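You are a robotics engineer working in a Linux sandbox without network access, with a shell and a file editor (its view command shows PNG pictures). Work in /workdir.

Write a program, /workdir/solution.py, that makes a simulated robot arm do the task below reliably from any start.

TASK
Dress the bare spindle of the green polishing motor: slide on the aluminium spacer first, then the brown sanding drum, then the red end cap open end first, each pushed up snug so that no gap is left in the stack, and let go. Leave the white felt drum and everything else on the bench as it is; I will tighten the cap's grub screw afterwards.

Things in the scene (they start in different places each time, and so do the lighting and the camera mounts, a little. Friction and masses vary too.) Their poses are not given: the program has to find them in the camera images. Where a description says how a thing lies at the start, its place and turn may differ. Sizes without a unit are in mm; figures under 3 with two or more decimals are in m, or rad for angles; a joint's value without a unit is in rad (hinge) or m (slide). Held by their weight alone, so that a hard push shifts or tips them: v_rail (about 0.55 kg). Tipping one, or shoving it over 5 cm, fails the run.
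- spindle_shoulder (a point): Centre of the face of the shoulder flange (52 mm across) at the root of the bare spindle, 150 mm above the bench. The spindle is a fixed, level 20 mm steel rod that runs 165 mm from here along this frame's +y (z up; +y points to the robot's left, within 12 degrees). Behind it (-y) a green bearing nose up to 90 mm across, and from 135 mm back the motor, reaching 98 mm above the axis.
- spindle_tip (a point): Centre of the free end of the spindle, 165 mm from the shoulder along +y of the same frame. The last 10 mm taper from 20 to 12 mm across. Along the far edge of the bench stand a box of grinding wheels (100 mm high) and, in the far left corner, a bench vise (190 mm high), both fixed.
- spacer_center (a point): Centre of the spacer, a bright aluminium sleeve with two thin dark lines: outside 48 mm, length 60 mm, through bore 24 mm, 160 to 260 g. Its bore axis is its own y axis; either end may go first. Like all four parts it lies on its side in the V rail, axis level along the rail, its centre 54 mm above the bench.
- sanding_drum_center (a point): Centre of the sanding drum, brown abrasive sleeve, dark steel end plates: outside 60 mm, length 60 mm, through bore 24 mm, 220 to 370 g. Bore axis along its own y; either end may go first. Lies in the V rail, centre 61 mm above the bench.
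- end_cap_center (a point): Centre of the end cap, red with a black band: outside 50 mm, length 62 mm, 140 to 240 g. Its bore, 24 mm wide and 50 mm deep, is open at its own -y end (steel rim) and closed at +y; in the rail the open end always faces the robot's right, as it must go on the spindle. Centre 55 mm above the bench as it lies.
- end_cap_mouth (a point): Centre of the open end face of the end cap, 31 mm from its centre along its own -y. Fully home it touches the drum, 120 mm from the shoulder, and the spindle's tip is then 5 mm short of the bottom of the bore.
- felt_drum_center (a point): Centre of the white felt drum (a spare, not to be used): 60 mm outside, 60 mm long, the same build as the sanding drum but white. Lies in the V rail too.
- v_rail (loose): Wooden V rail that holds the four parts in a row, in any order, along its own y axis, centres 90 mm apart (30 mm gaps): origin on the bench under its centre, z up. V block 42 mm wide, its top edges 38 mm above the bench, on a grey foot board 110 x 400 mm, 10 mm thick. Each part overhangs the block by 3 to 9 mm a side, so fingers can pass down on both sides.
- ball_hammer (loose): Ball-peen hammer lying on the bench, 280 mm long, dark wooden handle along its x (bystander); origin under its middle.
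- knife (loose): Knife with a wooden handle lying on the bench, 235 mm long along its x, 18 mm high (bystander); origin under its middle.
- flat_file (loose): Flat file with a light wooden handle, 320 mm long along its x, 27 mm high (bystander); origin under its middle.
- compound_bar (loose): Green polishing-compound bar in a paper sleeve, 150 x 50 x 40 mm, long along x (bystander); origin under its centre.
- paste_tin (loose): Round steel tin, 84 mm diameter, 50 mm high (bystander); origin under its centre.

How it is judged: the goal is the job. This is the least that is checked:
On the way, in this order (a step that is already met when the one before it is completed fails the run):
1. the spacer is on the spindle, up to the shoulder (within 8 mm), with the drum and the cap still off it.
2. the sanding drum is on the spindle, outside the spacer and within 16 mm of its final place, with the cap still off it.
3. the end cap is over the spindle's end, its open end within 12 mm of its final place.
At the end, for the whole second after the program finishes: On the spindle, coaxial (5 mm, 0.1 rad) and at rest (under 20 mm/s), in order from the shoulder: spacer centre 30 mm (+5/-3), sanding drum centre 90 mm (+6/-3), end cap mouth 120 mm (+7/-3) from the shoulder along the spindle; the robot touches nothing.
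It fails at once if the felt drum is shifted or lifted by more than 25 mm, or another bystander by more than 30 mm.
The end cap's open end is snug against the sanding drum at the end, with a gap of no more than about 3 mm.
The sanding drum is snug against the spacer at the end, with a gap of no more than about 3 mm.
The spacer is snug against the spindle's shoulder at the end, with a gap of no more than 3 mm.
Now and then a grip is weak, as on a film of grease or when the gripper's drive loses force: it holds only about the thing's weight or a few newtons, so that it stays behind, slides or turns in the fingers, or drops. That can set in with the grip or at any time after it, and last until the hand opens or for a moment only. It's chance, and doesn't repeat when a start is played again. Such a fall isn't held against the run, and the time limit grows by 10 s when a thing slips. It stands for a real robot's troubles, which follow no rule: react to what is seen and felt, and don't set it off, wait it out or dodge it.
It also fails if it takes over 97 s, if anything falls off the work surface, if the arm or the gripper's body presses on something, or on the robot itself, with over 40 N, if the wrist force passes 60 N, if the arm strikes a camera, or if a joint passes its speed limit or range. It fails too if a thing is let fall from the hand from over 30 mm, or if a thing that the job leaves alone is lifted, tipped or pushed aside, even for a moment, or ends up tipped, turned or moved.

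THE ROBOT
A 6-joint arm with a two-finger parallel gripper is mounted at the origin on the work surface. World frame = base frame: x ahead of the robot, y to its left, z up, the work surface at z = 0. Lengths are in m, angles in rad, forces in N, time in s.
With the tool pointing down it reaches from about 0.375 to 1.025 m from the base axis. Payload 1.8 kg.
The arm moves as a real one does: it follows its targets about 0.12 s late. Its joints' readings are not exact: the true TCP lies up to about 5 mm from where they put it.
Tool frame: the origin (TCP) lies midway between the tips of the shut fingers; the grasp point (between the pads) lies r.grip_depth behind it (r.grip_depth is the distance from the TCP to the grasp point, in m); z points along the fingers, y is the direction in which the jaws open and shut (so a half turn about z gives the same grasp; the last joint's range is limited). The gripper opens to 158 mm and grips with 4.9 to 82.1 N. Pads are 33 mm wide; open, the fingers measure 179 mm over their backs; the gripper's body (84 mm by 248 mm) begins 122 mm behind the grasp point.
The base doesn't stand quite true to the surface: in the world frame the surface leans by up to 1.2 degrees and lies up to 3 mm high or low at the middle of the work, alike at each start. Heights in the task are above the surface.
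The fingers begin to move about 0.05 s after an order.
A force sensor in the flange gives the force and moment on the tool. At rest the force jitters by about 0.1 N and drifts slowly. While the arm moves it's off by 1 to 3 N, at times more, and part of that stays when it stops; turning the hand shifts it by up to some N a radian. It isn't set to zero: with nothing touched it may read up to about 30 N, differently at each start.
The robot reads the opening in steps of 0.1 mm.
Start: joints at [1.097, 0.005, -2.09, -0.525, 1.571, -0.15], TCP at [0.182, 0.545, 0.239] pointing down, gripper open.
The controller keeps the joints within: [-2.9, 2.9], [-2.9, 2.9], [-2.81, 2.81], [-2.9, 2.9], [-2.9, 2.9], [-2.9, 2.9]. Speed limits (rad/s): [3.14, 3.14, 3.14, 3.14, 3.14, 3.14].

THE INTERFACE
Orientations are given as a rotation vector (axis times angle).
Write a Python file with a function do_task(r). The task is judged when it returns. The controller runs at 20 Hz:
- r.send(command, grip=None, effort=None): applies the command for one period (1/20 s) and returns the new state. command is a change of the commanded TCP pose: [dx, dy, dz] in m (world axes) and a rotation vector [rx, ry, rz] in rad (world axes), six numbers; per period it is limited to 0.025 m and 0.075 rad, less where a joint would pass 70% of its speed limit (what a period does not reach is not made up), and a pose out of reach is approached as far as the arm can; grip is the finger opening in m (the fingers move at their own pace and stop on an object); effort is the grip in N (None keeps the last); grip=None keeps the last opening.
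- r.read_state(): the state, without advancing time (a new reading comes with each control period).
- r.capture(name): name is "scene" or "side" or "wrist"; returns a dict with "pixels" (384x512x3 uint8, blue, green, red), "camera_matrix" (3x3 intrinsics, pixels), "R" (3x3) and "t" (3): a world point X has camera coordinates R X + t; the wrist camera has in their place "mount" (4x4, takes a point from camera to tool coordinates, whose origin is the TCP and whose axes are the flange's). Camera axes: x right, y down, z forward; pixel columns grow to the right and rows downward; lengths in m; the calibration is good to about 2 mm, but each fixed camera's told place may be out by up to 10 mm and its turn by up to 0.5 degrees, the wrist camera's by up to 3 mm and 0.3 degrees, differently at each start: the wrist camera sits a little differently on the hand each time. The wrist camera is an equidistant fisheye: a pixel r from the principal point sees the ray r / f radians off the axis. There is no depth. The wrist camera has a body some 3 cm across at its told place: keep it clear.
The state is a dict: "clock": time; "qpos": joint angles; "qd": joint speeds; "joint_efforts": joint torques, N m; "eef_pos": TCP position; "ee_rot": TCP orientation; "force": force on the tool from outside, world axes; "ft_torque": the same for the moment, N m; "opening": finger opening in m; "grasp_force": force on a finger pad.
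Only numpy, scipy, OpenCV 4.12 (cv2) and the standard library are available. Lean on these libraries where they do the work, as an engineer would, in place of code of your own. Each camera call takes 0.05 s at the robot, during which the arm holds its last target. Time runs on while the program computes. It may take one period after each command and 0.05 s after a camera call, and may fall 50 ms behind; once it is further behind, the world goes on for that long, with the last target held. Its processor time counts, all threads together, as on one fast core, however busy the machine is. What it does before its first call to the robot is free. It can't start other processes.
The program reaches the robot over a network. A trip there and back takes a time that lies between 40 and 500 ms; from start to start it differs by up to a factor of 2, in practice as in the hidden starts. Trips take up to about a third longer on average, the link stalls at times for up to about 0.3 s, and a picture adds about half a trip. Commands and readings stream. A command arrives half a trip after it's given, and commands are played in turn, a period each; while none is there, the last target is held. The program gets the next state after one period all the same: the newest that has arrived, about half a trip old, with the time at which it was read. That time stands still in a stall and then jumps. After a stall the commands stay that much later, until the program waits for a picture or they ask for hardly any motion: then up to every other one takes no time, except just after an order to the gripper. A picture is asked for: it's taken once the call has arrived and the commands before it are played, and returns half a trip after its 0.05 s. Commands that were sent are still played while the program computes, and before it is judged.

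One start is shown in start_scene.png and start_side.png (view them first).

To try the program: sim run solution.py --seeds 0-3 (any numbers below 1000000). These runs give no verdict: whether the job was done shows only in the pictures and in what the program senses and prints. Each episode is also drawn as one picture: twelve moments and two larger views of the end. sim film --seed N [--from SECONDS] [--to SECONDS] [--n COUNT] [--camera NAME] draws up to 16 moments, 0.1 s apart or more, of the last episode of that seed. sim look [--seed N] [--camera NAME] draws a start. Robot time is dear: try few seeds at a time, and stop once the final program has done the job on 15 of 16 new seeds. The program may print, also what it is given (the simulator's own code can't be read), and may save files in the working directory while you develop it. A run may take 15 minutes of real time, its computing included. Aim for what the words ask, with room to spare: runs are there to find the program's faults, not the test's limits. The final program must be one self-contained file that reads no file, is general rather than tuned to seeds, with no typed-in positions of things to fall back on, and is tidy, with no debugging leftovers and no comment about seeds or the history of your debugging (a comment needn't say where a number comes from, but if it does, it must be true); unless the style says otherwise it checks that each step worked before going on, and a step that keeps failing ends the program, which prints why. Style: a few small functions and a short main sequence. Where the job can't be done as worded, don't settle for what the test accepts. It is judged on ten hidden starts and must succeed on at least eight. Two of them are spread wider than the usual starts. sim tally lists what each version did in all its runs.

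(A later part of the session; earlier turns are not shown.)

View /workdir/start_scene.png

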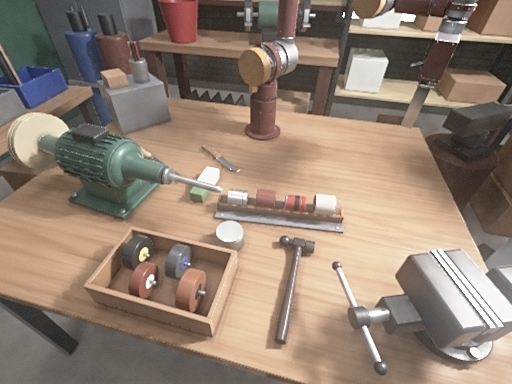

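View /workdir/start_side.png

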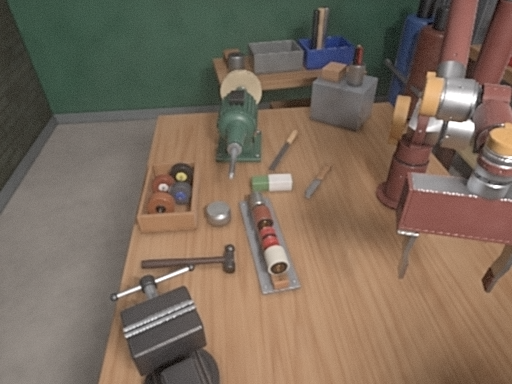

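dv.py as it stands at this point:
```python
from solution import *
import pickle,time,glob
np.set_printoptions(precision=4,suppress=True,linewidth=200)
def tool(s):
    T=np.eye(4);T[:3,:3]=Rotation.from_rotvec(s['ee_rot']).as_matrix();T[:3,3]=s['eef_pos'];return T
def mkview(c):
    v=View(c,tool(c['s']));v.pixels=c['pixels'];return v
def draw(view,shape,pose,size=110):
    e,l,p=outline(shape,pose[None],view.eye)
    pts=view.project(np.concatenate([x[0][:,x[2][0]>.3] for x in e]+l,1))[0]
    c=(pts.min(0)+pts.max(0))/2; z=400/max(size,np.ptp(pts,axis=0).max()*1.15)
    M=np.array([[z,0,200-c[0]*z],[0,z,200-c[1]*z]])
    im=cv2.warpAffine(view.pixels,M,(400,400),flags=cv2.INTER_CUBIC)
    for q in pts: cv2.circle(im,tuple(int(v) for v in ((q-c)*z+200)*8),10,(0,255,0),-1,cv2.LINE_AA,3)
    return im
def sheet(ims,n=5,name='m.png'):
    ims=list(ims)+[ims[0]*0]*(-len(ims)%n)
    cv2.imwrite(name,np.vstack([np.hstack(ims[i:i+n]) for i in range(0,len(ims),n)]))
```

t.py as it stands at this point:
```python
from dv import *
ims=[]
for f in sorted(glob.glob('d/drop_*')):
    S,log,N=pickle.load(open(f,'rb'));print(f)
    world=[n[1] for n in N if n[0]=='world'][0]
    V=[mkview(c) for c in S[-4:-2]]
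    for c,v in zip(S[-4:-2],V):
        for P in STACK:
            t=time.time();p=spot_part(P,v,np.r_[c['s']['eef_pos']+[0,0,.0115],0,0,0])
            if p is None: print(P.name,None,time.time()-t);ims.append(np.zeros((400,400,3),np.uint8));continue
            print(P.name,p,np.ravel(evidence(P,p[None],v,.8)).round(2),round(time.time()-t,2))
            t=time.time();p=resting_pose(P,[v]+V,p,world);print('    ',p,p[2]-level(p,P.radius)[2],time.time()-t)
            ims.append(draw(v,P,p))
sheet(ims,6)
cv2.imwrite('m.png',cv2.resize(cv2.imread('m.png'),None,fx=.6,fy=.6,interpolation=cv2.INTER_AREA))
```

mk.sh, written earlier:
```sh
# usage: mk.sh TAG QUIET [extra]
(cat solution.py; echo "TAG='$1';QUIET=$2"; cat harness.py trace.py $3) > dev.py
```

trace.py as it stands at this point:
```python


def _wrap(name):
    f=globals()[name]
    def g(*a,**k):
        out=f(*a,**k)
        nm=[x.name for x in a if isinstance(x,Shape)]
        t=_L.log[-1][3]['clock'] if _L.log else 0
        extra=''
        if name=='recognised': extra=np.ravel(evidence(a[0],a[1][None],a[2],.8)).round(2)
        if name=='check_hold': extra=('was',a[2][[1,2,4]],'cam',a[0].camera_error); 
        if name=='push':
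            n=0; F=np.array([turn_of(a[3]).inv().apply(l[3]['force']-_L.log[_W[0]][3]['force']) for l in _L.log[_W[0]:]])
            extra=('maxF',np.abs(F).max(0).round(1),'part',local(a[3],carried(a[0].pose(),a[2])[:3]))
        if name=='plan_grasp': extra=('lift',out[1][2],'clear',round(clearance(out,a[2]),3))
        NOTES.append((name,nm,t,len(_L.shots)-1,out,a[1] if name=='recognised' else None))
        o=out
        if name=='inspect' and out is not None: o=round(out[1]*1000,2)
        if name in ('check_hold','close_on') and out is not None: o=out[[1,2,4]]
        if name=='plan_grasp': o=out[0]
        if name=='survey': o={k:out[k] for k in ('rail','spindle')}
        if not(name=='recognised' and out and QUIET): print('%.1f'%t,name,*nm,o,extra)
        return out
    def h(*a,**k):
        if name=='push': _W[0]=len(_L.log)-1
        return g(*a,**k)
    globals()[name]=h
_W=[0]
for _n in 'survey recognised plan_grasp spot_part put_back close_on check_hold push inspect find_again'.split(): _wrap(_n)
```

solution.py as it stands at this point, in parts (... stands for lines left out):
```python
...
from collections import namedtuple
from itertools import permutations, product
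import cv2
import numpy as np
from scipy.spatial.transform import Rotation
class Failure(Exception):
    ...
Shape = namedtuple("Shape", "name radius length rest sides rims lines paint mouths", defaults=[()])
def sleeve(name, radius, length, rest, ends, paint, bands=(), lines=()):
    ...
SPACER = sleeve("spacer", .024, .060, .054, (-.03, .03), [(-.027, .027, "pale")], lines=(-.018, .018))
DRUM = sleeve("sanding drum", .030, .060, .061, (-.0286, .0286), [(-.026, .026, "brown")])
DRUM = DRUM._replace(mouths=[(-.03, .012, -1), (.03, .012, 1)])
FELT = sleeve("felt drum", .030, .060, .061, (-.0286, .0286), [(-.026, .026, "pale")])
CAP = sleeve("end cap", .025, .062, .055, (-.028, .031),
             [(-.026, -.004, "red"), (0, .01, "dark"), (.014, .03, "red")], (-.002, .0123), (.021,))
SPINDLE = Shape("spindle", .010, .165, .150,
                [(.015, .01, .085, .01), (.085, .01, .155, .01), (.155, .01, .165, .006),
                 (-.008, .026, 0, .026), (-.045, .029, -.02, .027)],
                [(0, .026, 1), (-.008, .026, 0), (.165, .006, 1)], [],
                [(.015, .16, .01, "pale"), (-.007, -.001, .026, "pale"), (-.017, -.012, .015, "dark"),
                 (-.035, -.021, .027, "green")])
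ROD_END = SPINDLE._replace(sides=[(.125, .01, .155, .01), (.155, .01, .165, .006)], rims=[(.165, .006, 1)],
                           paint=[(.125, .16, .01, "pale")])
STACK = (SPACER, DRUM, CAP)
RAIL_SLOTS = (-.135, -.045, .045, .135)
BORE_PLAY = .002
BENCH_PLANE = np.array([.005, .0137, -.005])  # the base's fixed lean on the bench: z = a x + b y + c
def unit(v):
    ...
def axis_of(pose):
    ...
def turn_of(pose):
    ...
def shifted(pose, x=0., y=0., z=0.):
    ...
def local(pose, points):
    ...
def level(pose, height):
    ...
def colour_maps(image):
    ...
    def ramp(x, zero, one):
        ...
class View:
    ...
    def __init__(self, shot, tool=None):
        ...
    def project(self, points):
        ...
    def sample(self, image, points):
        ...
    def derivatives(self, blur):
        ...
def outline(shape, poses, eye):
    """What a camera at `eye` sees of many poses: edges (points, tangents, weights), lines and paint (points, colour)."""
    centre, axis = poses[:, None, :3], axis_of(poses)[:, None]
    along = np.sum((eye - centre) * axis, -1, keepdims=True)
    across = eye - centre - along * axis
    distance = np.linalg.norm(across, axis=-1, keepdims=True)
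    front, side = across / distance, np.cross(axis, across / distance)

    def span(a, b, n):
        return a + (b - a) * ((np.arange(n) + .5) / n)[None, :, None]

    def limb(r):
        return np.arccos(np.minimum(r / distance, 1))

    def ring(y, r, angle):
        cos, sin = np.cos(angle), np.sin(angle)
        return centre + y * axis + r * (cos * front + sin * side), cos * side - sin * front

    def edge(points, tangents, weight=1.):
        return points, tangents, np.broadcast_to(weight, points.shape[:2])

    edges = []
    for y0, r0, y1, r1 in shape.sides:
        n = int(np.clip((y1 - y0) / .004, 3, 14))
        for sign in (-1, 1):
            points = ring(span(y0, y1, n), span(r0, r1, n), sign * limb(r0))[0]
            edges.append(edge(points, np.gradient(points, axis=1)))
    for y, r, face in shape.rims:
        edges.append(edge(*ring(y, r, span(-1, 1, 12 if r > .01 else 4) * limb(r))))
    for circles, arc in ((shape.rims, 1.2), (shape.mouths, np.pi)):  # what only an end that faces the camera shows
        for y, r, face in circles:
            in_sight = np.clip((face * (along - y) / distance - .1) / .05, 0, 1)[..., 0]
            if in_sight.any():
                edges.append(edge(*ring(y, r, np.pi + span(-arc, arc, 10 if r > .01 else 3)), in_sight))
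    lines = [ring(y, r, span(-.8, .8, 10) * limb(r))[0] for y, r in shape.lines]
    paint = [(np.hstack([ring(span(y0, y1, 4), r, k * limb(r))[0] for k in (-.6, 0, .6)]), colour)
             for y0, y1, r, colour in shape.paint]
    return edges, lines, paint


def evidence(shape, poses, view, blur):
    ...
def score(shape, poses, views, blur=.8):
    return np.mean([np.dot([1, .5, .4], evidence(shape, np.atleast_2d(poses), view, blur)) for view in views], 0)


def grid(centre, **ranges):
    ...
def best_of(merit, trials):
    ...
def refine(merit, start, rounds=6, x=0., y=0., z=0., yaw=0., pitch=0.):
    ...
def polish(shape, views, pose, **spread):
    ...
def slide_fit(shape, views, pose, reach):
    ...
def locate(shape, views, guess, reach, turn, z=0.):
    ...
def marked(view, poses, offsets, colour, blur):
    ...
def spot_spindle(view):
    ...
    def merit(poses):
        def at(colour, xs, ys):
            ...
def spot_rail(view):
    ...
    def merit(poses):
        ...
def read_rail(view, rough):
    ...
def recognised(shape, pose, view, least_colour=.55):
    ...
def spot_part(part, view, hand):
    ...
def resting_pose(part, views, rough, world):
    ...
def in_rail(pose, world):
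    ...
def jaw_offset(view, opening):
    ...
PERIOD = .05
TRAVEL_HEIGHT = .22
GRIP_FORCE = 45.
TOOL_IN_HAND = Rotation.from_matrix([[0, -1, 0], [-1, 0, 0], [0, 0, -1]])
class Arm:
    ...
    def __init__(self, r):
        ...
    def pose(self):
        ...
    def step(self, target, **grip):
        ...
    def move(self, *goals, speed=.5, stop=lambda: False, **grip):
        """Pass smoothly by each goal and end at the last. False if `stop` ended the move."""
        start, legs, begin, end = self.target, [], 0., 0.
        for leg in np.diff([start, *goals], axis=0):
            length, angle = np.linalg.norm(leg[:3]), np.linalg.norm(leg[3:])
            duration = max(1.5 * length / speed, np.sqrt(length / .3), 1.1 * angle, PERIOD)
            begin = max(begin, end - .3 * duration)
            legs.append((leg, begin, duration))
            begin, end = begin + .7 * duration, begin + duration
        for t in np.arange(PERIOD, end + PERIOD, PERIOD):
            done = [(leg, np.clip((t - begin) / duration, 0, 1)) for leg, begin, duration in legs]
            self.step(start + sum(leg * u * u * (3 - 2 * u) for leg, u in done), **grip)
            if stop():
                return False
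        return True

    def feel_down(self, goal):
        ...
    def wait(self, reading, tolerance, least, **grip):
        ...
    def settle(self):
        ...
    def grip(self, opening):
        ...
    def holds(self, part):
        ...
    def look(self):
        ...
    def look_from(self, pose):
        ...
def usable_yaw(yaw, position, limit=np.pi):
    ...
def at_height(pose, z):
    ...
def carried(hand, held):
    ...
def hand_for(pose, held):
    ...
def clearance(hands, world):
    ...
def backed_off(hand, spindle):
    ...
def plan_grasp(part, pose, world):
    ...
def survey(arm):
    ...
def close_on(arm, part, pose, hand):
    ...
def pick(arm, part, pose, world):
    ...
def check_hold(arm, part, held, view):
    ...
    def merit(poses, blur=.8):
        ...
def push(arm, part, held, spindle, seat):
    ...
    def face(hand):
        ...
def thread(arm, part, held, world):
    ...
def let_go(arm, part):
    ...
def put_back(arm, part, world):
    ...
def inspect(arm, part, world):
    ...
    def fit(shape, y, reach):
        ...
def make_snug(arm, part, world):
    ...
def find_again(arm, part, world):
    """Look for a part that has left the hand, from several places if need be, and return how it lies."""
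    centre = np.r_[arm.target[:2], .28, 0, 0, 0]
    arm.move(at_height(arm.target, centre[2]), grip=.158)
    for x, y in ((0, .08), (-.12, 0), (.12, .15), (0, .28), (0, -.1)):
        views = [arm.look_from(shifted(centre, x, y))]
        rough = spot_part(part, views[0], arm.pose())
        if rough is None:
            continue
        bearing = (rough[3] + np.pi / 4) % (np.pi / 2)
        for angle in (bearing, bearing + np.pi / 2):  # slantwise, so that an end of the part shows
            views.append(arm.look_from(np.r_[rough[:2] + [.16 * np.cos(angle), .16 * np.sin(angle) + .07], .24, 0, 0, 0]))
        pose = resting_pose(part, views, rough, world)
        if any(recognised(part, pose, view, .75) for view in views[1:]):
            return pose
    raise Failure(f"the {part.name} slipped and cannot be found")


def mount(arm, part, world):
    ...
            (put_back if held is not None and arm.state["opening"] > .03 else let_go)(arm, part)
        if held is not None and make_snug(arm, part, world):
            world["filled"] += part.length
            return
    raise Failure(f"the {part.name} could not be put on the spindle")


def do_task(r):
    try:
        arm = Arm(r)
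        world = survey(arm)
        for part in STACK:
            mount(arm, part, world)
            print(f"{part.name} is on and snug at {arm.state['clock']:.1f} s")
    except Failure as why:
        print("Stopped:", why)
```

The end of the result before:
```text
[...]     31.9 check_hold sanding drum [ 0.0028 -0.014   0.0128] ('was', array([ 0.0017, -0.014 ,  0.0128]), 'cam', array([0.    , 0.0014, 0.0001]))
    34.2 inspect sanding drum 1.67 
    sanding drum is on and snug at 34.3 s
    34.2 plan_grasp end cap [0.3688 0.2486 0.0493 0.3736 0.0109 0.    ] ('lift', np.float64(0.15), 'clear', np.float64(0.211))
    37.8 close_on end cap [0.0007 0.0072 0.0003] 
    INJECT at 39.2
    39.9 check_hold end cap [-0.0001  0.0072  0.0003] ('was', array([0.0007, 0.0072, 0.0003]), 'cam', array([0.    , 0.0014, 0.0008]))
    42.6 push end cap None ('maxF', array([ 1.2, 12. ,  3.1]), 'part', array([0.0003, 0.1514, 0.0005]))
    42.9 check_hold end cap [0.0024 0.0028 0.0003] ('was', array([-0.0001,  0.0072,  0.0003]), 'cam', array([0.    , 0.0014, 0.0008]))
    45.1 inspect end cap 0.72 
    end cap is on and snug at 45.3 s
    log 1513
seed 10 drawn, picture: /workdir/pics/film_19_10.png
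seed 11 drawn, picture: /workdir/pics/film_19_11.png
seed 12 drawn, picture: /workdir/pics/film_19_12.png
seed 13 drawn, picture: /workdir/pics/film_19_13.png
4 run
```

```bash
cd /workdir; sim film --seed 12 --from 12.5 --to 34 --n 12 --camera wrist; cat > t.py <<'E'
from dv import *
S,log,N=pickle.load(open('d/b_2342.pkl','rb'))
sheet([c['pixels'] for c in S[-6:]],3)
E
python3 t.py
```

View /workdir/m.png

View /workdir/pics/part_2_12.png

```text
picture: /workdir/pics/part_2_12.png
```

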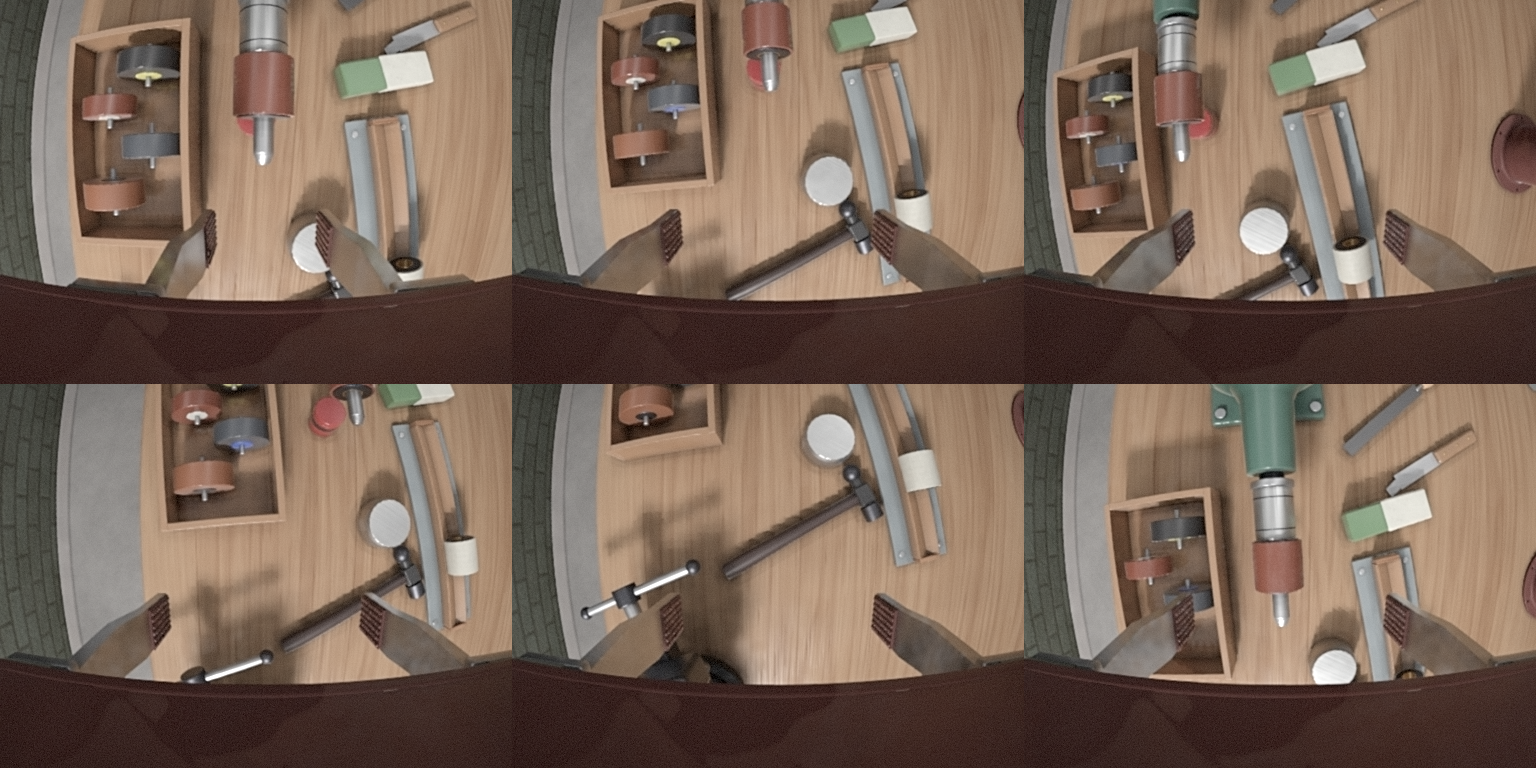

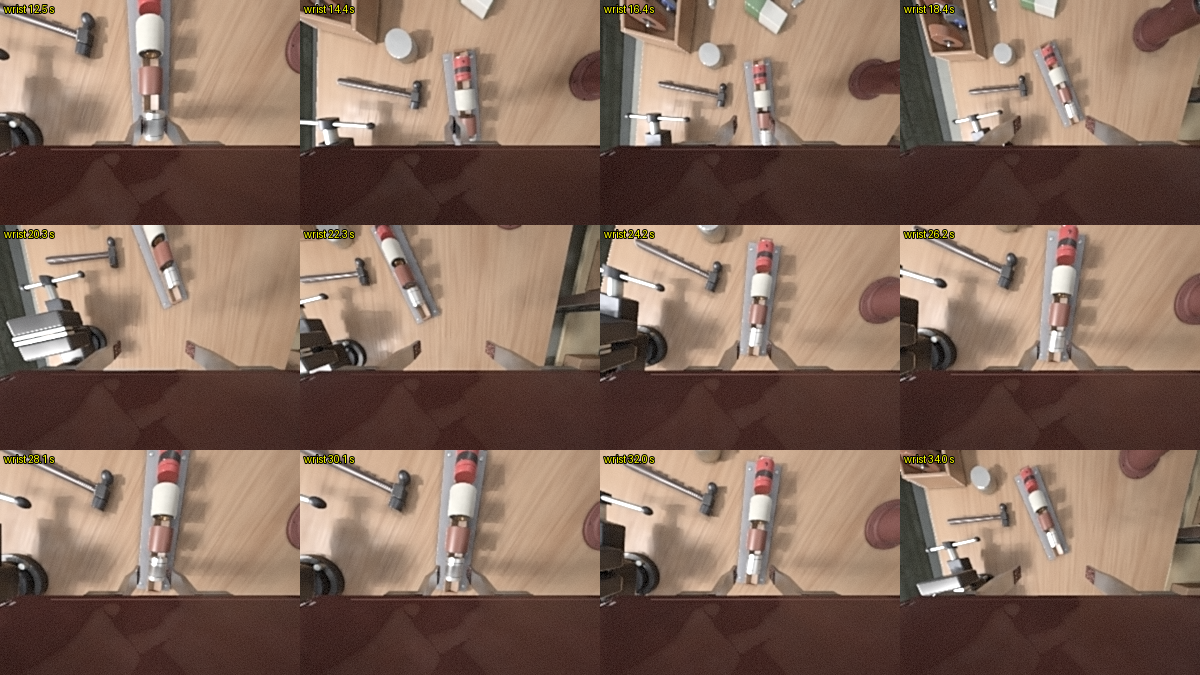

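```bash
cd /workdir; python3 - <<'E'
s=open('solution.py').read()
def rep(a,b,c=1):
    global s
    assert s.count(a)>=1,a
    s=s.replace(a,b)
def between(a,b,new):
    global s
    i=s.index(a);j=s.index(b,i);s=s[:i]+new+s[j:]
rep("[1, .5, .4]","[1, .9, .4]")
rep("span(-.8, .8, 10) * limb(r))[0]","span(-.9, .9, 12) * limb(r))[0]")
rep('''            duration = max(1.5 * length / speed, np.sqrt(length / .3), 1.1 * angle, PERIOD)
            begin = max(begin, end - .3 * duration)
            legs.append((leg, begin, duration))
            begin, end = begin + .7 * duration, begin + duration
''','''            if length + angle > 1e-6:
                duration = max(1.5 * length / speed, np.sqrt(length / .3), 1.1 * angle, PERIOD)
                begin = max(begin, end - .3 * duration)
                legs.append((leg, begin, duration))
                begin, end = begin + .7 * duration, begin + duration
''')
rep('''        rough = spot_part(part, views[0], arm.pose())
''','''        pose = slide_fit(part, views, level(world["rail"], part.rest), .17)
        if recognised(part, pose, views[0], .75):
            return level(pose, part.rest)
        rough = spot_part(part, views[0], arm.pose())
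''')
between("def mount","def do_task",'''def try_mount(arm, part, pose, world):
    """One try at fetching the part and seating it. After a failed try the hand is empty."""
    held = pick(arm, part, pose, world)
    if held is None or not thread(arm, part, held, world):
        arm.grip(0)
        if arm.state["opening"] > .03:
            put_back(arm, part, world)
            return False
        if local(world["spindle"], arm.target[:3])[1] > SPINDLE.length + .035:
            return False
    let_go(arm, part)
    return make_snug(arm, part, world)


def mount(arm, part, world):
    """Put one part on the spindle, fetching it again if it slips."""
    for attempt in range(4):
        if try_mount(arm, part, find_again(arm, part, world) if attempt else world[part.name], world):
            world["filled"] += part.length
            return
        print(f"The {part.name} did not go on at try {attempt + 1}.")
    raise Failure(f"the {part.name} could not be put on the spindle")


''')
open('solution.py','w').write(s)
t=open('trace.py').read()
t=t.replace("        if not(name","        if name in ('plan_grasp',) and QUIET and not np.any(abs(out[0][4:])>.05): return out\n        if not(name")
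open('trace.py','w').write(t)
E
sh mk.sh c 1; sim run dev.py --seeds 14-21 | sed 's/array//g; s/np.float64//g'
```

```text
seed 14: ran (45.99 s, 1.73 s of it while the program computed)
  peaks (forces smoothed over 0.04 s; joint_speed as a share of its limit): {'wrist_N': 11.73, 'joint_speed': 0.27}
  printed:
    6.9 survey {'rail': ([ 0.4957,  0.1177, -0.0009,  0.2825,  0.0118,  0.    ]), 'spindle': ([ 0.6389, -0.1013,  0.1468,  0.0635,  0.0134,  0.    ])} 
    11.4 close_on spacer [-0.0002  0.0068 -0.0006] 
    13.5 check_hold spacer [ 0.      0.0068 -0.0006] ('was', ([-0.0002,  0.0068, -0.0006]), 'cam', ([ 0.    , -0.    , -0.0001]))
    17.7 push spacer None ('maxF', ([ 1.6, 11.6,  2.2]), 'part', ([ 0.0008,  0.0304, -0.0008]))
    18.0 check_hold spacer [-0.0002  0.0068 -0.0006] ('was', ([ 0.    ,  0.0068, -0.0006]), 'cam', ([ 0.    , -0.    , -0.0001]))
    20.5 inspect spacer -0.07 
    spacer is on and snug at 20.7 s
    24.6 close_on sanding drum [ 0.001  0.007 -0.   ] 
    26.8 check_hold sanding drum [ 0.0012  0.007  -0.    ] ('was', ([ 0.001,  0.007, -0.   ]), 'cam', ([ 0.    , -0.    ,  0.0016]))
    30.2 push sanding drum None ('maxF', ([ 2.1, 11.4,  1.9]), 'part', ([ 0.001 ,  0.0905, -0.0002]))
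    30.4 check_hold sanding drum [ 0.0027  0.007  -0.    ] ('was', ([ 0.0012,  0.007 , -0.    ]), 'cam', ([ 0.    , -0.    ,  0.0016]))
    32.7 inspect sanding drum 1.73 
    sanding drum is on and snug at 32.9 s
    36.8 close_on end cap [ 0.0007  0.0066 -0.0008] 
    39.1 check_hold end cap [ 0.0004  0.0066 -0.0008] ('was', ([ 0.0007,  0.0066, -0.0008]), 'cam', ([ 0.    , -0.    ,  0.0021]))
    41.7 push end cap None ('maxF', ([ 1.1, 12.8,  2.6]), 'part', ([ 0.0003,  0.1515, -0.0001]))
    42.0 check_hold end cap [ 0.0017  0.0066 -0.0008] ('was', ([ 0.0004,  0.0066, -0.0008]), 'cam', ([ 0.    , -0.    ,  0.0021]))
    44.4 inspect end cap 0.79 
    end cap is on and snug at 44.6 s
    log 3339
seed 15: ran (43.22 s, 1.61 s of it while the program computed)
  peaks (forces smoothed over 0.04 s; joint_speed as a share of its limit): {'wrist_N': 11.27, 'joint_speed': 0.3}
  printed:
    6.8 survey {'rail': ([0.574 , 0.2756, 0.0016, 0.4341, 0.0103, 0.    ]), 'spindle': ([ 0.6424, -0.1407,  0.1463,  0.1666,  0.0127,  0.    ])} 
    11.0 close_on spacer [0.001  0.007  0.0002] 
    13.3 check_hold spacer [0.0009 0.007  0.0002] ('was', ([0.001 , 0.007 , 0.0002]), 'cam', ([ 0.    , -0.0034, -0.0012]))
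    17.4 push spacer None ('maxF', ([ 1.2, 11.2,  1.6]), 'part', ([ 0.0011,  0.0303, -0.0001]))
    17.7 check_hold spacer [0.0005 0.007  0.0002] ('was', ([0.0009, 0.007 , 0.0002]), 'cam', ([ 0.    , -0.0034, -0.0012]))
    19.9 inspect spacer 0.64 
    spacer is on and snug at 20.0 s
    24.0 close_on sanding drum [0.0007 0.007  0.0002] 
    25.7 check_hold sanding drum [0.0008 0.007  0.0002] ('was', ([0.0007, 0.007 , 0.0002]), 'cam', ([ 0.    , -0.0034, -0.0002]))
    29.0 push sanding drum None ('maxF', ([ 1.5, 11.5,  2.5]), 'part', ([0.0009, 0.0903, 0.0001]))
    29.3 check_hold sanding drum [0.005  0.0025 0.111 ] ('was', ([0.0008, 0.007 , 0.0002]), 'cam', ([ 0.    , -0.0034, -0.0002]))
    31.4 inspect sanding drum 1.51 
    sanding drum is on and snug at 31.6 s
    35.0 close_on end cap [0.0006 0.0067 0.0001] 
    36.5 check_hold end cap [0.0011 0.0067 0.0001] ('was', ([0.0006, 0.0067, 0.0001]), 'cam', ([ 0.    , -0.0034,  0.0016]))
    39.1 push end cap None ('maxF', ([ 1.8, 10.9,  2.5]), 'part', ([0.001 , 0.152 , 0.0008]))
    39.4 check_hold end cap [0.0054 0.0003 0.1117] ('was', ([0.0011, 0.0067, 0.0001]), 'cam', ([ 0.    , -0.0034,  0.0016]))
    41.7 inspect end cap 1.17 
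    end cap is on and snug at 41.8 s
    log 507
seed 16: ran (46.34 s, 1.75 s of it while the program computed)
  peaks (forces smoothed over 0.04 s; joint_speed as a share of its limit): {'wrist_N': 10.9, 'joint_speed': 0.42}
  printed:
    7.0 survey {'rail': ([ 0.4639,  0.09  , -0.0014, -0.2692,  0.0145,  0.    ]), 'spindle': ([ 0.6219, -0.1381,  0.1462, -0.0584,  0.014 ,  0.    ])} 
    11.2 close_on spacer [0.0009 0.0066 0.0003] 
    13.3 check_hold spacer [0.0013 0.0066 0.0003] ('was', ([0.0009, 0.0066, 0.0003]), 'cam', ([ 0.    , -0.0008, -0.0009]))
    17.9 push spacer None ('maxF', ([1.1, 6.3, 1.4]), 'part', ([0.001 , 0.0231, 0.0001]))
    18.1 check_hold spacer [0.0115 0.0042 0.0472] ('was', ([0.0013, 0.0066, 0.0003]), 'cam', ([ 0.    , -0.0008, -0.0009]))
    20.4 inspect spacer -0.69 
    spacer is on and snug at 20.6 s
    24.9 close_on sanding drum [ 0.001   0.0064 -0.0001] 
    27.8 check_hold sanding drum [ 0.0012  0.0064 -0.0001] ('was', ([ 0.001 ,  0.0064, -0.0001]), 'cam', ([ 0.    , -0.0008, -0.0003]))
    31.1 push sanding drum None ('maxF', ([ 1.6, 10.1,  3. ]), 'part', ([0.0004, 0.0915, 0.0002]))
    31.4 check_hold sanding drum [ 0.0019  0.0064 -0.0001] ('was', ([ 0.0012,  0.0064, -0.0001]), 'cam', ([ 0.    , -0.0008, -0.0003]))
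    33.6 inspect sanding drum 1.32 
    sanding drum is on and snug at 33.7 s
    37.1 close_on end cap [ 0.0005  0.0073 -0.0004] 
    39.2 check_hold end cap [ 0.0019  0.0073 -0.0004] ('was', ([ 0.0005,  0.0073, -0.0004]), 'cam', ([ 0.    , -0.0008,  0.0019]))
    42.1 push end cap None ('maxF', ([ 1.4, 10.5,  2.3]), 'part', ([0.0007, 0.1532, 0.0002]))
    42.3 check_hold end cap [ 0.0022  0.0073 -0.0004] ('was', ([ 0.0019,  0.0073, -0.0004]), 'cam', ([ 0.    , -0.0008,  0.0019]))
    44.8 inspect end cap 1.01 
    end cap is on and snug at 44.9 s
    log 981
seed 17: ran (46.71 s, 1.68 s of it while the program computed)
  peaks (forces smoothed over 0.04 s; joint_speed as a share of its limit): {'wrist_N': 14.69, 'joint_speed': 0.31}
  printed:
    7.0 survey {'rail': ([0.4484, 0.2466, 0.0006, 0.4043, 0.0106, 0.    ]), 'spindle': ([ 0.6411, -0.1657,  0.1459, -0.0556,  0.014 ,  0.    ])} 
    10.7 close_on spacer [-0.0007  0.0051  0.0012] 
    13.0 check_hold spacer [0.0003 0.0022 0.0012] ('was', ([-0.0007,  0.0051,  0.0012]), 'cam', ([ 0.    , -0.0008, -0.0016]))
    18.3 push spacer None ('maxF', ([ 9.1, 13.7,  9. ]), 'part', ([ 0.0029,  0.0315, -0.0013]))
    18.5 check_hold spacer [0.     0.0022 0.0012] ('was', ([0.0003, 0.0022, 0.0012]), 'cam', ([ 0.    , -0.0008, -0.0016]))
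    20.7 inspect spacer -0.14 
    spacer is on and snug at 20.9 s
    24.8 close_on sanding drum [ 0.0009  0.0066 -0.0003] 
    26.4 check_hold sanding drum [ 0.0006  0.0066 -0.0003] ('was', ([ 0.0009,  0.0066, -0.0003]), 'cam', ([ 0.    , -0.0008, -0.0003]))
    30.0 push sanding drum None ('maxF', ([ 1.5, 10. ,  2.4]), 'part', ([0.0011, 0.0913, 0.0004]))
    30.2 check_hold sanding drum [ 0.0018  0.0066 -0.0003] ('was', ([ 0.0006,  0.0066, -0.0003]), 'cam', ([ 0.    , -0.0008, -0.0003]))
    32.7 inspect sanding drum 1.25 
    sanding drum is on and snug at 32.9 s
    37.4 close_on end cap [0.0004 0.006  0.0005] 
    39.9 check_hold end cap [0.0012 0.006  0.0005] ('was', ([0.0004, 0.006 , 0.0005]), 'cam', ([ 0.    , -0.0008, -0.0014]))
    42.5 push end cap None ('maxF', ([ 1.5, 10.6,  2. ]), 'part', ([0.0005, 0.1522, 0.0005]))
    42.8 check_hold end cap [ 0.0063 -0.0054  0.1044] ('was', ([0.0012, 0.006 , 0.0005]), 'cam', ([ 0.    , -0.0008, -0.0014]))
    45.1 inspect end cap 0.51 
    end cap is on and snug at 45.3 s
    log 6718
seed 18: ran (52.37 s, 1.6 s of it while the program computed)
  peaks (forces smoothed over 0.04 s; joint_speed as a share of its limit): {'wrist_N': 17.18, 'joint_speed': 0.32}
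  printed:
    7.0 survey {'rail': ([0.4632, 0.3084, 0.0015, 0.5885, 0.0086, 0.    ]), 'spindle': ([ 0.6108, -0.1114,  0.1465, -0.1679,  0.0143,  0.    ])} 
    11.6 close_on spacer [0.0012 0.0064 0.0004] 
    13.6 check_hold spacer [0.002  0.0064 0.0004] ('was', ([0.0012, 0.0064, 0.0004]), 'cam', ([ 0.   , -0.   , -0.002]))
    17.8 push spacer None ('maxF', ([ 1.4, 11.4,  1.5]), 'part', ([0.0003, 0.0308, 0.0011]))
    18.1 check_hold spacer [0.002  0.0064 0.0004] ('was', ([0.002 , 0.0064, 0.0004]), 'cam', ([ 0.   , -0.   , -0.002]))
    20.5 inspect spacer -0.4 
    spacer is on and snug at 20.6 s
    23.9 close_on sanding drum [0.0001 0.0047 0.0001] 
    25.9 check_hold sanding drum [-0.0001  0.0011  0.0001] ('was', ([0.0001, 0.0047, 0.0001]), 'cam', ([ 0.    , -0.    , -0.0017]))
    30.3 push sanding drum None ('maxF', ([ 4.3, 11. ,  7.3]), 'part', ([0.0006, 0.0908, 0.    ]))
    30.5 check_hold sanding drum [ 0.0024 -0.0009  0.0981] ('was', ([-0.0001,  0.0011,  0.0001]), 'cam', ([ 0.    , -0.    , -0.0017]))
    33.5 inspect sanding drum 2.11 
    36.2 push sanding drum None ('maxF', ([ 5.8, 12.9, 11.6]), 'part', ([ 0.0009,  0.0907, -0.0007]))
    38.6 inspect sanding drum 0.41 
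    sanding drum is on and snug at 38.7 s
    42.2 close_on end cap [0.001  0.0048 0.0001] 
    44.6 check_hold end cap [0.0007 0.0048 0.0001] ('was', ([0.001 , 0.0048, 0.0001]), 'cam', ([ 0.    , -0.    ,  0.0009]))
    47.3 push end cap None ('maxF', ([ 1.7, 11.8,  1.2]), 'part', ([-0.0002,  0.1515,  0.0019]))
    47.6 check_hold end cap [0.0015 0.0048 0.0001] ('was', ([0.0007, 0.0048, 0.0001]), 'cam', ([ 0.    , -0.    ,  0.0009]))
    50.7 inspect end cap 1.27 
    end cap is on and snug at 50.9 s
    log 2926
seed 19: ran (45.72 s, 1.51 s of it while the program computed)
  peaks (forces smoothed over 0.04 s; joint_speed as a share of its limit): {'wrist_N': 12.23, 'joint_speed': 0.33}
  printed:
    7.3 survey {'rail': ([0.4069, 0.2846, 0.0009, 0.4577, 0.0101, 0.    ]), 'spindle': ([ 0.6179, -0.1633,  0.1459,  0.056 ,  0.0134,  0.    ])} 
    11.1 close_on spacer [-0.0002  0.0046  0.0003] 
    13.5 check_hold spacer [-0.      0.0046  0.0003] ('was', ([-0.0002,  0.0046,  0.0003]), 'cam', ([ 0.    , -0.002 ,  0.0001]))
    17.7 push spacer None ('maxF', ([ 1.7, 11.5,  1.1]), 'part', ([ 0.0009,  0.0314, -0.0003]))
    18.0 check_hold spacer [-0.      0.0046  0.0003] ('was', ([-0.    ,  0.0046,  0.0003]), 'cam', ([ 0.    , -0.002 ,  0.0001]))
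    20.4 inspect spacer 0.17 
    spacer is on and snug at 20.6 s
    23.7 close_on sanding drum [0.0005 0.0046 0.0003] 
    25.4 check_hold sanding drum [0.0007 0.0046 0.0003] ('was', ([0.0005, 0.0046, 0.0003]), 'cam', ([ 0.    , -0.002 , -0.0001]))
    28.8 push sanding drum None ('maxF', ([ 1.3, 11. ,  2.4]), 'part', ([0.0007, 0.0912, 0.0001]))
    29.0 check_hold sanding drum [ 0.005  -0.0014  0.1074] ('was', ([0.0007, 0.0046, 0.0003]), 'cam', ([ 0.    , -0.002 , -0.0001]))
    31.4 inspect sanding drum 0.75 
    sanding drum is on and snug at 31.5 s
    36.0 close_on end cap [0.0014 0.0066 0.0005] 
    38.3 check_hold end cap [-0.0008  0.0113  0.0005] ('was', ([0.0014, 0.0066, 0.0005]), 'cam', ([ 0.    , -0.002 ,  0.0032]))
    41.5 push end cap None ('maxF', ([ 2.7, 11.7,  6.9]), 'part', ([0.0004, 0.1505, 0.0019]))
    41.8 check_hold end cap [0.0061 0.0005 0.099 ] ('was', ([-0.0008,  0.0113,  0.0005]), 'cam', ([ 0.    , -0.002 ,  0.0032]))
    44.1 inspect end cap 0.6 
    end cap is on and snug at 44.3 s
    log 2089
seed 20: ran (48.33 s, 1.64 s of it while the program computed)
  peaks (forces smoothed over 0.04 s; joint_speed as a share of its limit): {'wrist_N': 12.51, 'joint_speed': 0.34}
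  printed:
    7.4 survey {'rail': ([0.3847, 0.2995, 0.001 , 0.2352, 0.0122, 0.    ]), 'spindle': ([ 0.6021, -0.1361,  0.1461,  0.0106,  0.0136,  0.    ])} 
    12.0 close_on spacer [ 0.0011  0.0062 -0.0004] 
    14.3 check_hold spacer [ 0.0008  0.0062 -0.0004] ('was', ([ 0.0011,  0.0062, -0.0004]), 'cam', ([ 0.    , -0.0006, -0.0017]))
    18.5 push spacer None ('maxF', ([ 6.2, 12.4,  6. ]), 'part', ([ 0.0015,  0.0296, -0.0006]))
    18.8 check_hold spacer [ 0.0009  0.0062 -0.0004] ('was', ([ 0.0008,  0.0062, -0.0004]), 'cam', ([ 0.    , -0.0006, -0.0017]))
    21.0 inspect spacer -0.07 
    spacer is on and snug at 21.1 s
    25.5 close_on sanding drum [ 0.0007  0.0065 -0.0001] 
    27.7 check_hold sanding drum [ 0.      0.0091 -0.0001] ('was', ([ 0.0007,  0.0065, -0.0001]), 'cam', ([ 0.    , -0.0006,  0.001 ]))
    31.8 push sanding drum None ('maxF', ([ 1.9, 10.6,  1.5]), 'part', ([0.0015, 0.0899, 0.0009]))
    32.0 check_hold sanding drum [0.0051 0.0018 0.1095] ('was', ([ 0.    ,  0.0091, -0.0001]), 'cam', ([ 0.    , -0.0006,  0.001 ]))
    34.5 inspect sanding drum 1.09 
    sanding drum is on and snug at 34.6 s
    38.1 close_on end cap [ 0.0002  0.0074 -0.0002] 
    40.2 check_hold end cap [-0.0014  0.011  -0.0002] ('was', ([ 0.0002,  0.0074, -0.0002]), 'cam', ([ 0.    , -0.0006,  0.0015]))
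    44.1 push end cap None ('maxF', ([ 2.1, 11.7,  3.2]), 'part', ([0.0005, 0.1502, 0.0012]))
    44.4 check_hold end cap [0.0044 0.0024 0.1046] ('was', ([-0.0014,  0.011 , -0.0002]), 'cam', ([ 0.    , -0.0006,  0.0015]))
    46.8 inspect end cap 1.15 
    end cap is on and snug at 46.9 s
    log 947
seed 21: ran (55.57 s, 1.88 s of it while the program computed)
  peaks (forces smoothed over 0.04 s; joint_speed as a share of its limit): {'wrist_N': 15.39, 'joint_speed': 0.35}
  printed:
    7.1 survey {'rail': ([ 0.4029,  0.2111, -0.0001,  0.1723,  0.0126,  0.    ]), 'spindle': ([ 0.6379, -0.1243,  0.1465, -0.1609,  0.0143,  0.    ])} 
    11.3 close_on spacer [ 0.0008  0.0073 -0.0008] 
    13.7 check_hold spacer [ 0.0011  0.0073 -0.0008] ('was', ([ 0.0008,  0.0073, -0.0008]), 'cam', ([ 0.    , -0.    , -0.0005]))
    17.9 push spacer None ('maxF', ([ 1.6, 11.7,  1.8]), 'part', ([ 0.    ,  0.0309, -0.0005]))
    18.2 check_hold spacer [ 0.0006  0.0073 -0.0008] ('was', ([ 0.0011,  0.0073, -0.0008]), 'cam', ([ 0.    , -0.    , -0.0005]))
    20.5 inspect spacer 0.17 
    spacer is on and snug at 20.7 s
    24.8 close_on sanding drum [0.0009 0.0071 0.0001] 
    27.3 check_hold sanding drum [0.0007 0.0071 0.0001] ('was', ([0.0009, 0.0071, 0.0001]), 'cam', ([ 0.    , -0.    ,  0.0001]))
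    30.9 push sanding drum None ('maxF', ([ 1.7, 10.5,  1.5]), 'part', ([-0.0002,  0.0906, -0.0001]))
    31.1 check_hold sanding drum [0.0011 0.0071 0.0001] ('was', ([0.0007, 0.0071, 0.0001]), 'cam', ([ 0.    , -0.    ,  0.0001]))
    33.4 inspect sanding drum 0.94 
    sanding drum is on and snug at 33.6 s
    37.4 close_on end cap [0.0007 0.007  0.    ] 
    40.2 check_hold end cap [0.0059 0.0009 0.1143] ('was', ([0.0007, 0.007 , 0.    ]), 'cam', ([ 0.   , -0.   ,  0.002]))
    42.1 push end cap None ('maxF', ([ 1.3, 11.4,  2. ]), 'part', ([-0.001 ,  0.1992,  0.0003]))
    42.4 check_hold end cap [0.0062 0.0009 0.1143] ('was', ([0.0059, 0.0009, 0.1143]), 'cam', ([ 0.   , -0.   ,  0.002]))
    46.1 push end cap None ('maxF', ([ 5. , 11. , 13.6]), 'part', ([ 0.0009,  0.155 , -0.0069]))
    46.4 check_hold end cap [0.0059 0.0009 0.1143] ('was', ([0.0062, 0.0009, 0.1143]), 'cam', ([ 0.   , -0.   ,  0.002]))
    48.9 inspect end cap 2.21 
    51.9 push end cap None ('maxF', ([ 3.1,  8.9, 12. ]), 'part', ([ 0.0001,  0.1512, -0.0022]))
    53.9 inspect end cap 0.36 
    end cap is on and snug at 54.1 s
    log 1243
seed 14 drawn, picture: /workdir/pics/film_27_14.png
seed 15 drawn, picture: /workdir/pics/film_27_15.png
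seed 16 drawn, picture: /workdir/pics/film_27_16.png
seed 17 drawn, picture: /workdir/pics/film_27_17.png
seed 18 drawn, picture: /workdir/pics/film_27_18.png
seed 19 drawn, picture: /workdir/pics/film_27_19.png
seed 20 drawn, picture: /workdir/pics/film_27_20.png
seed 21 drawn, picture: /workdir/pics/film_27_21.png
8 run
```

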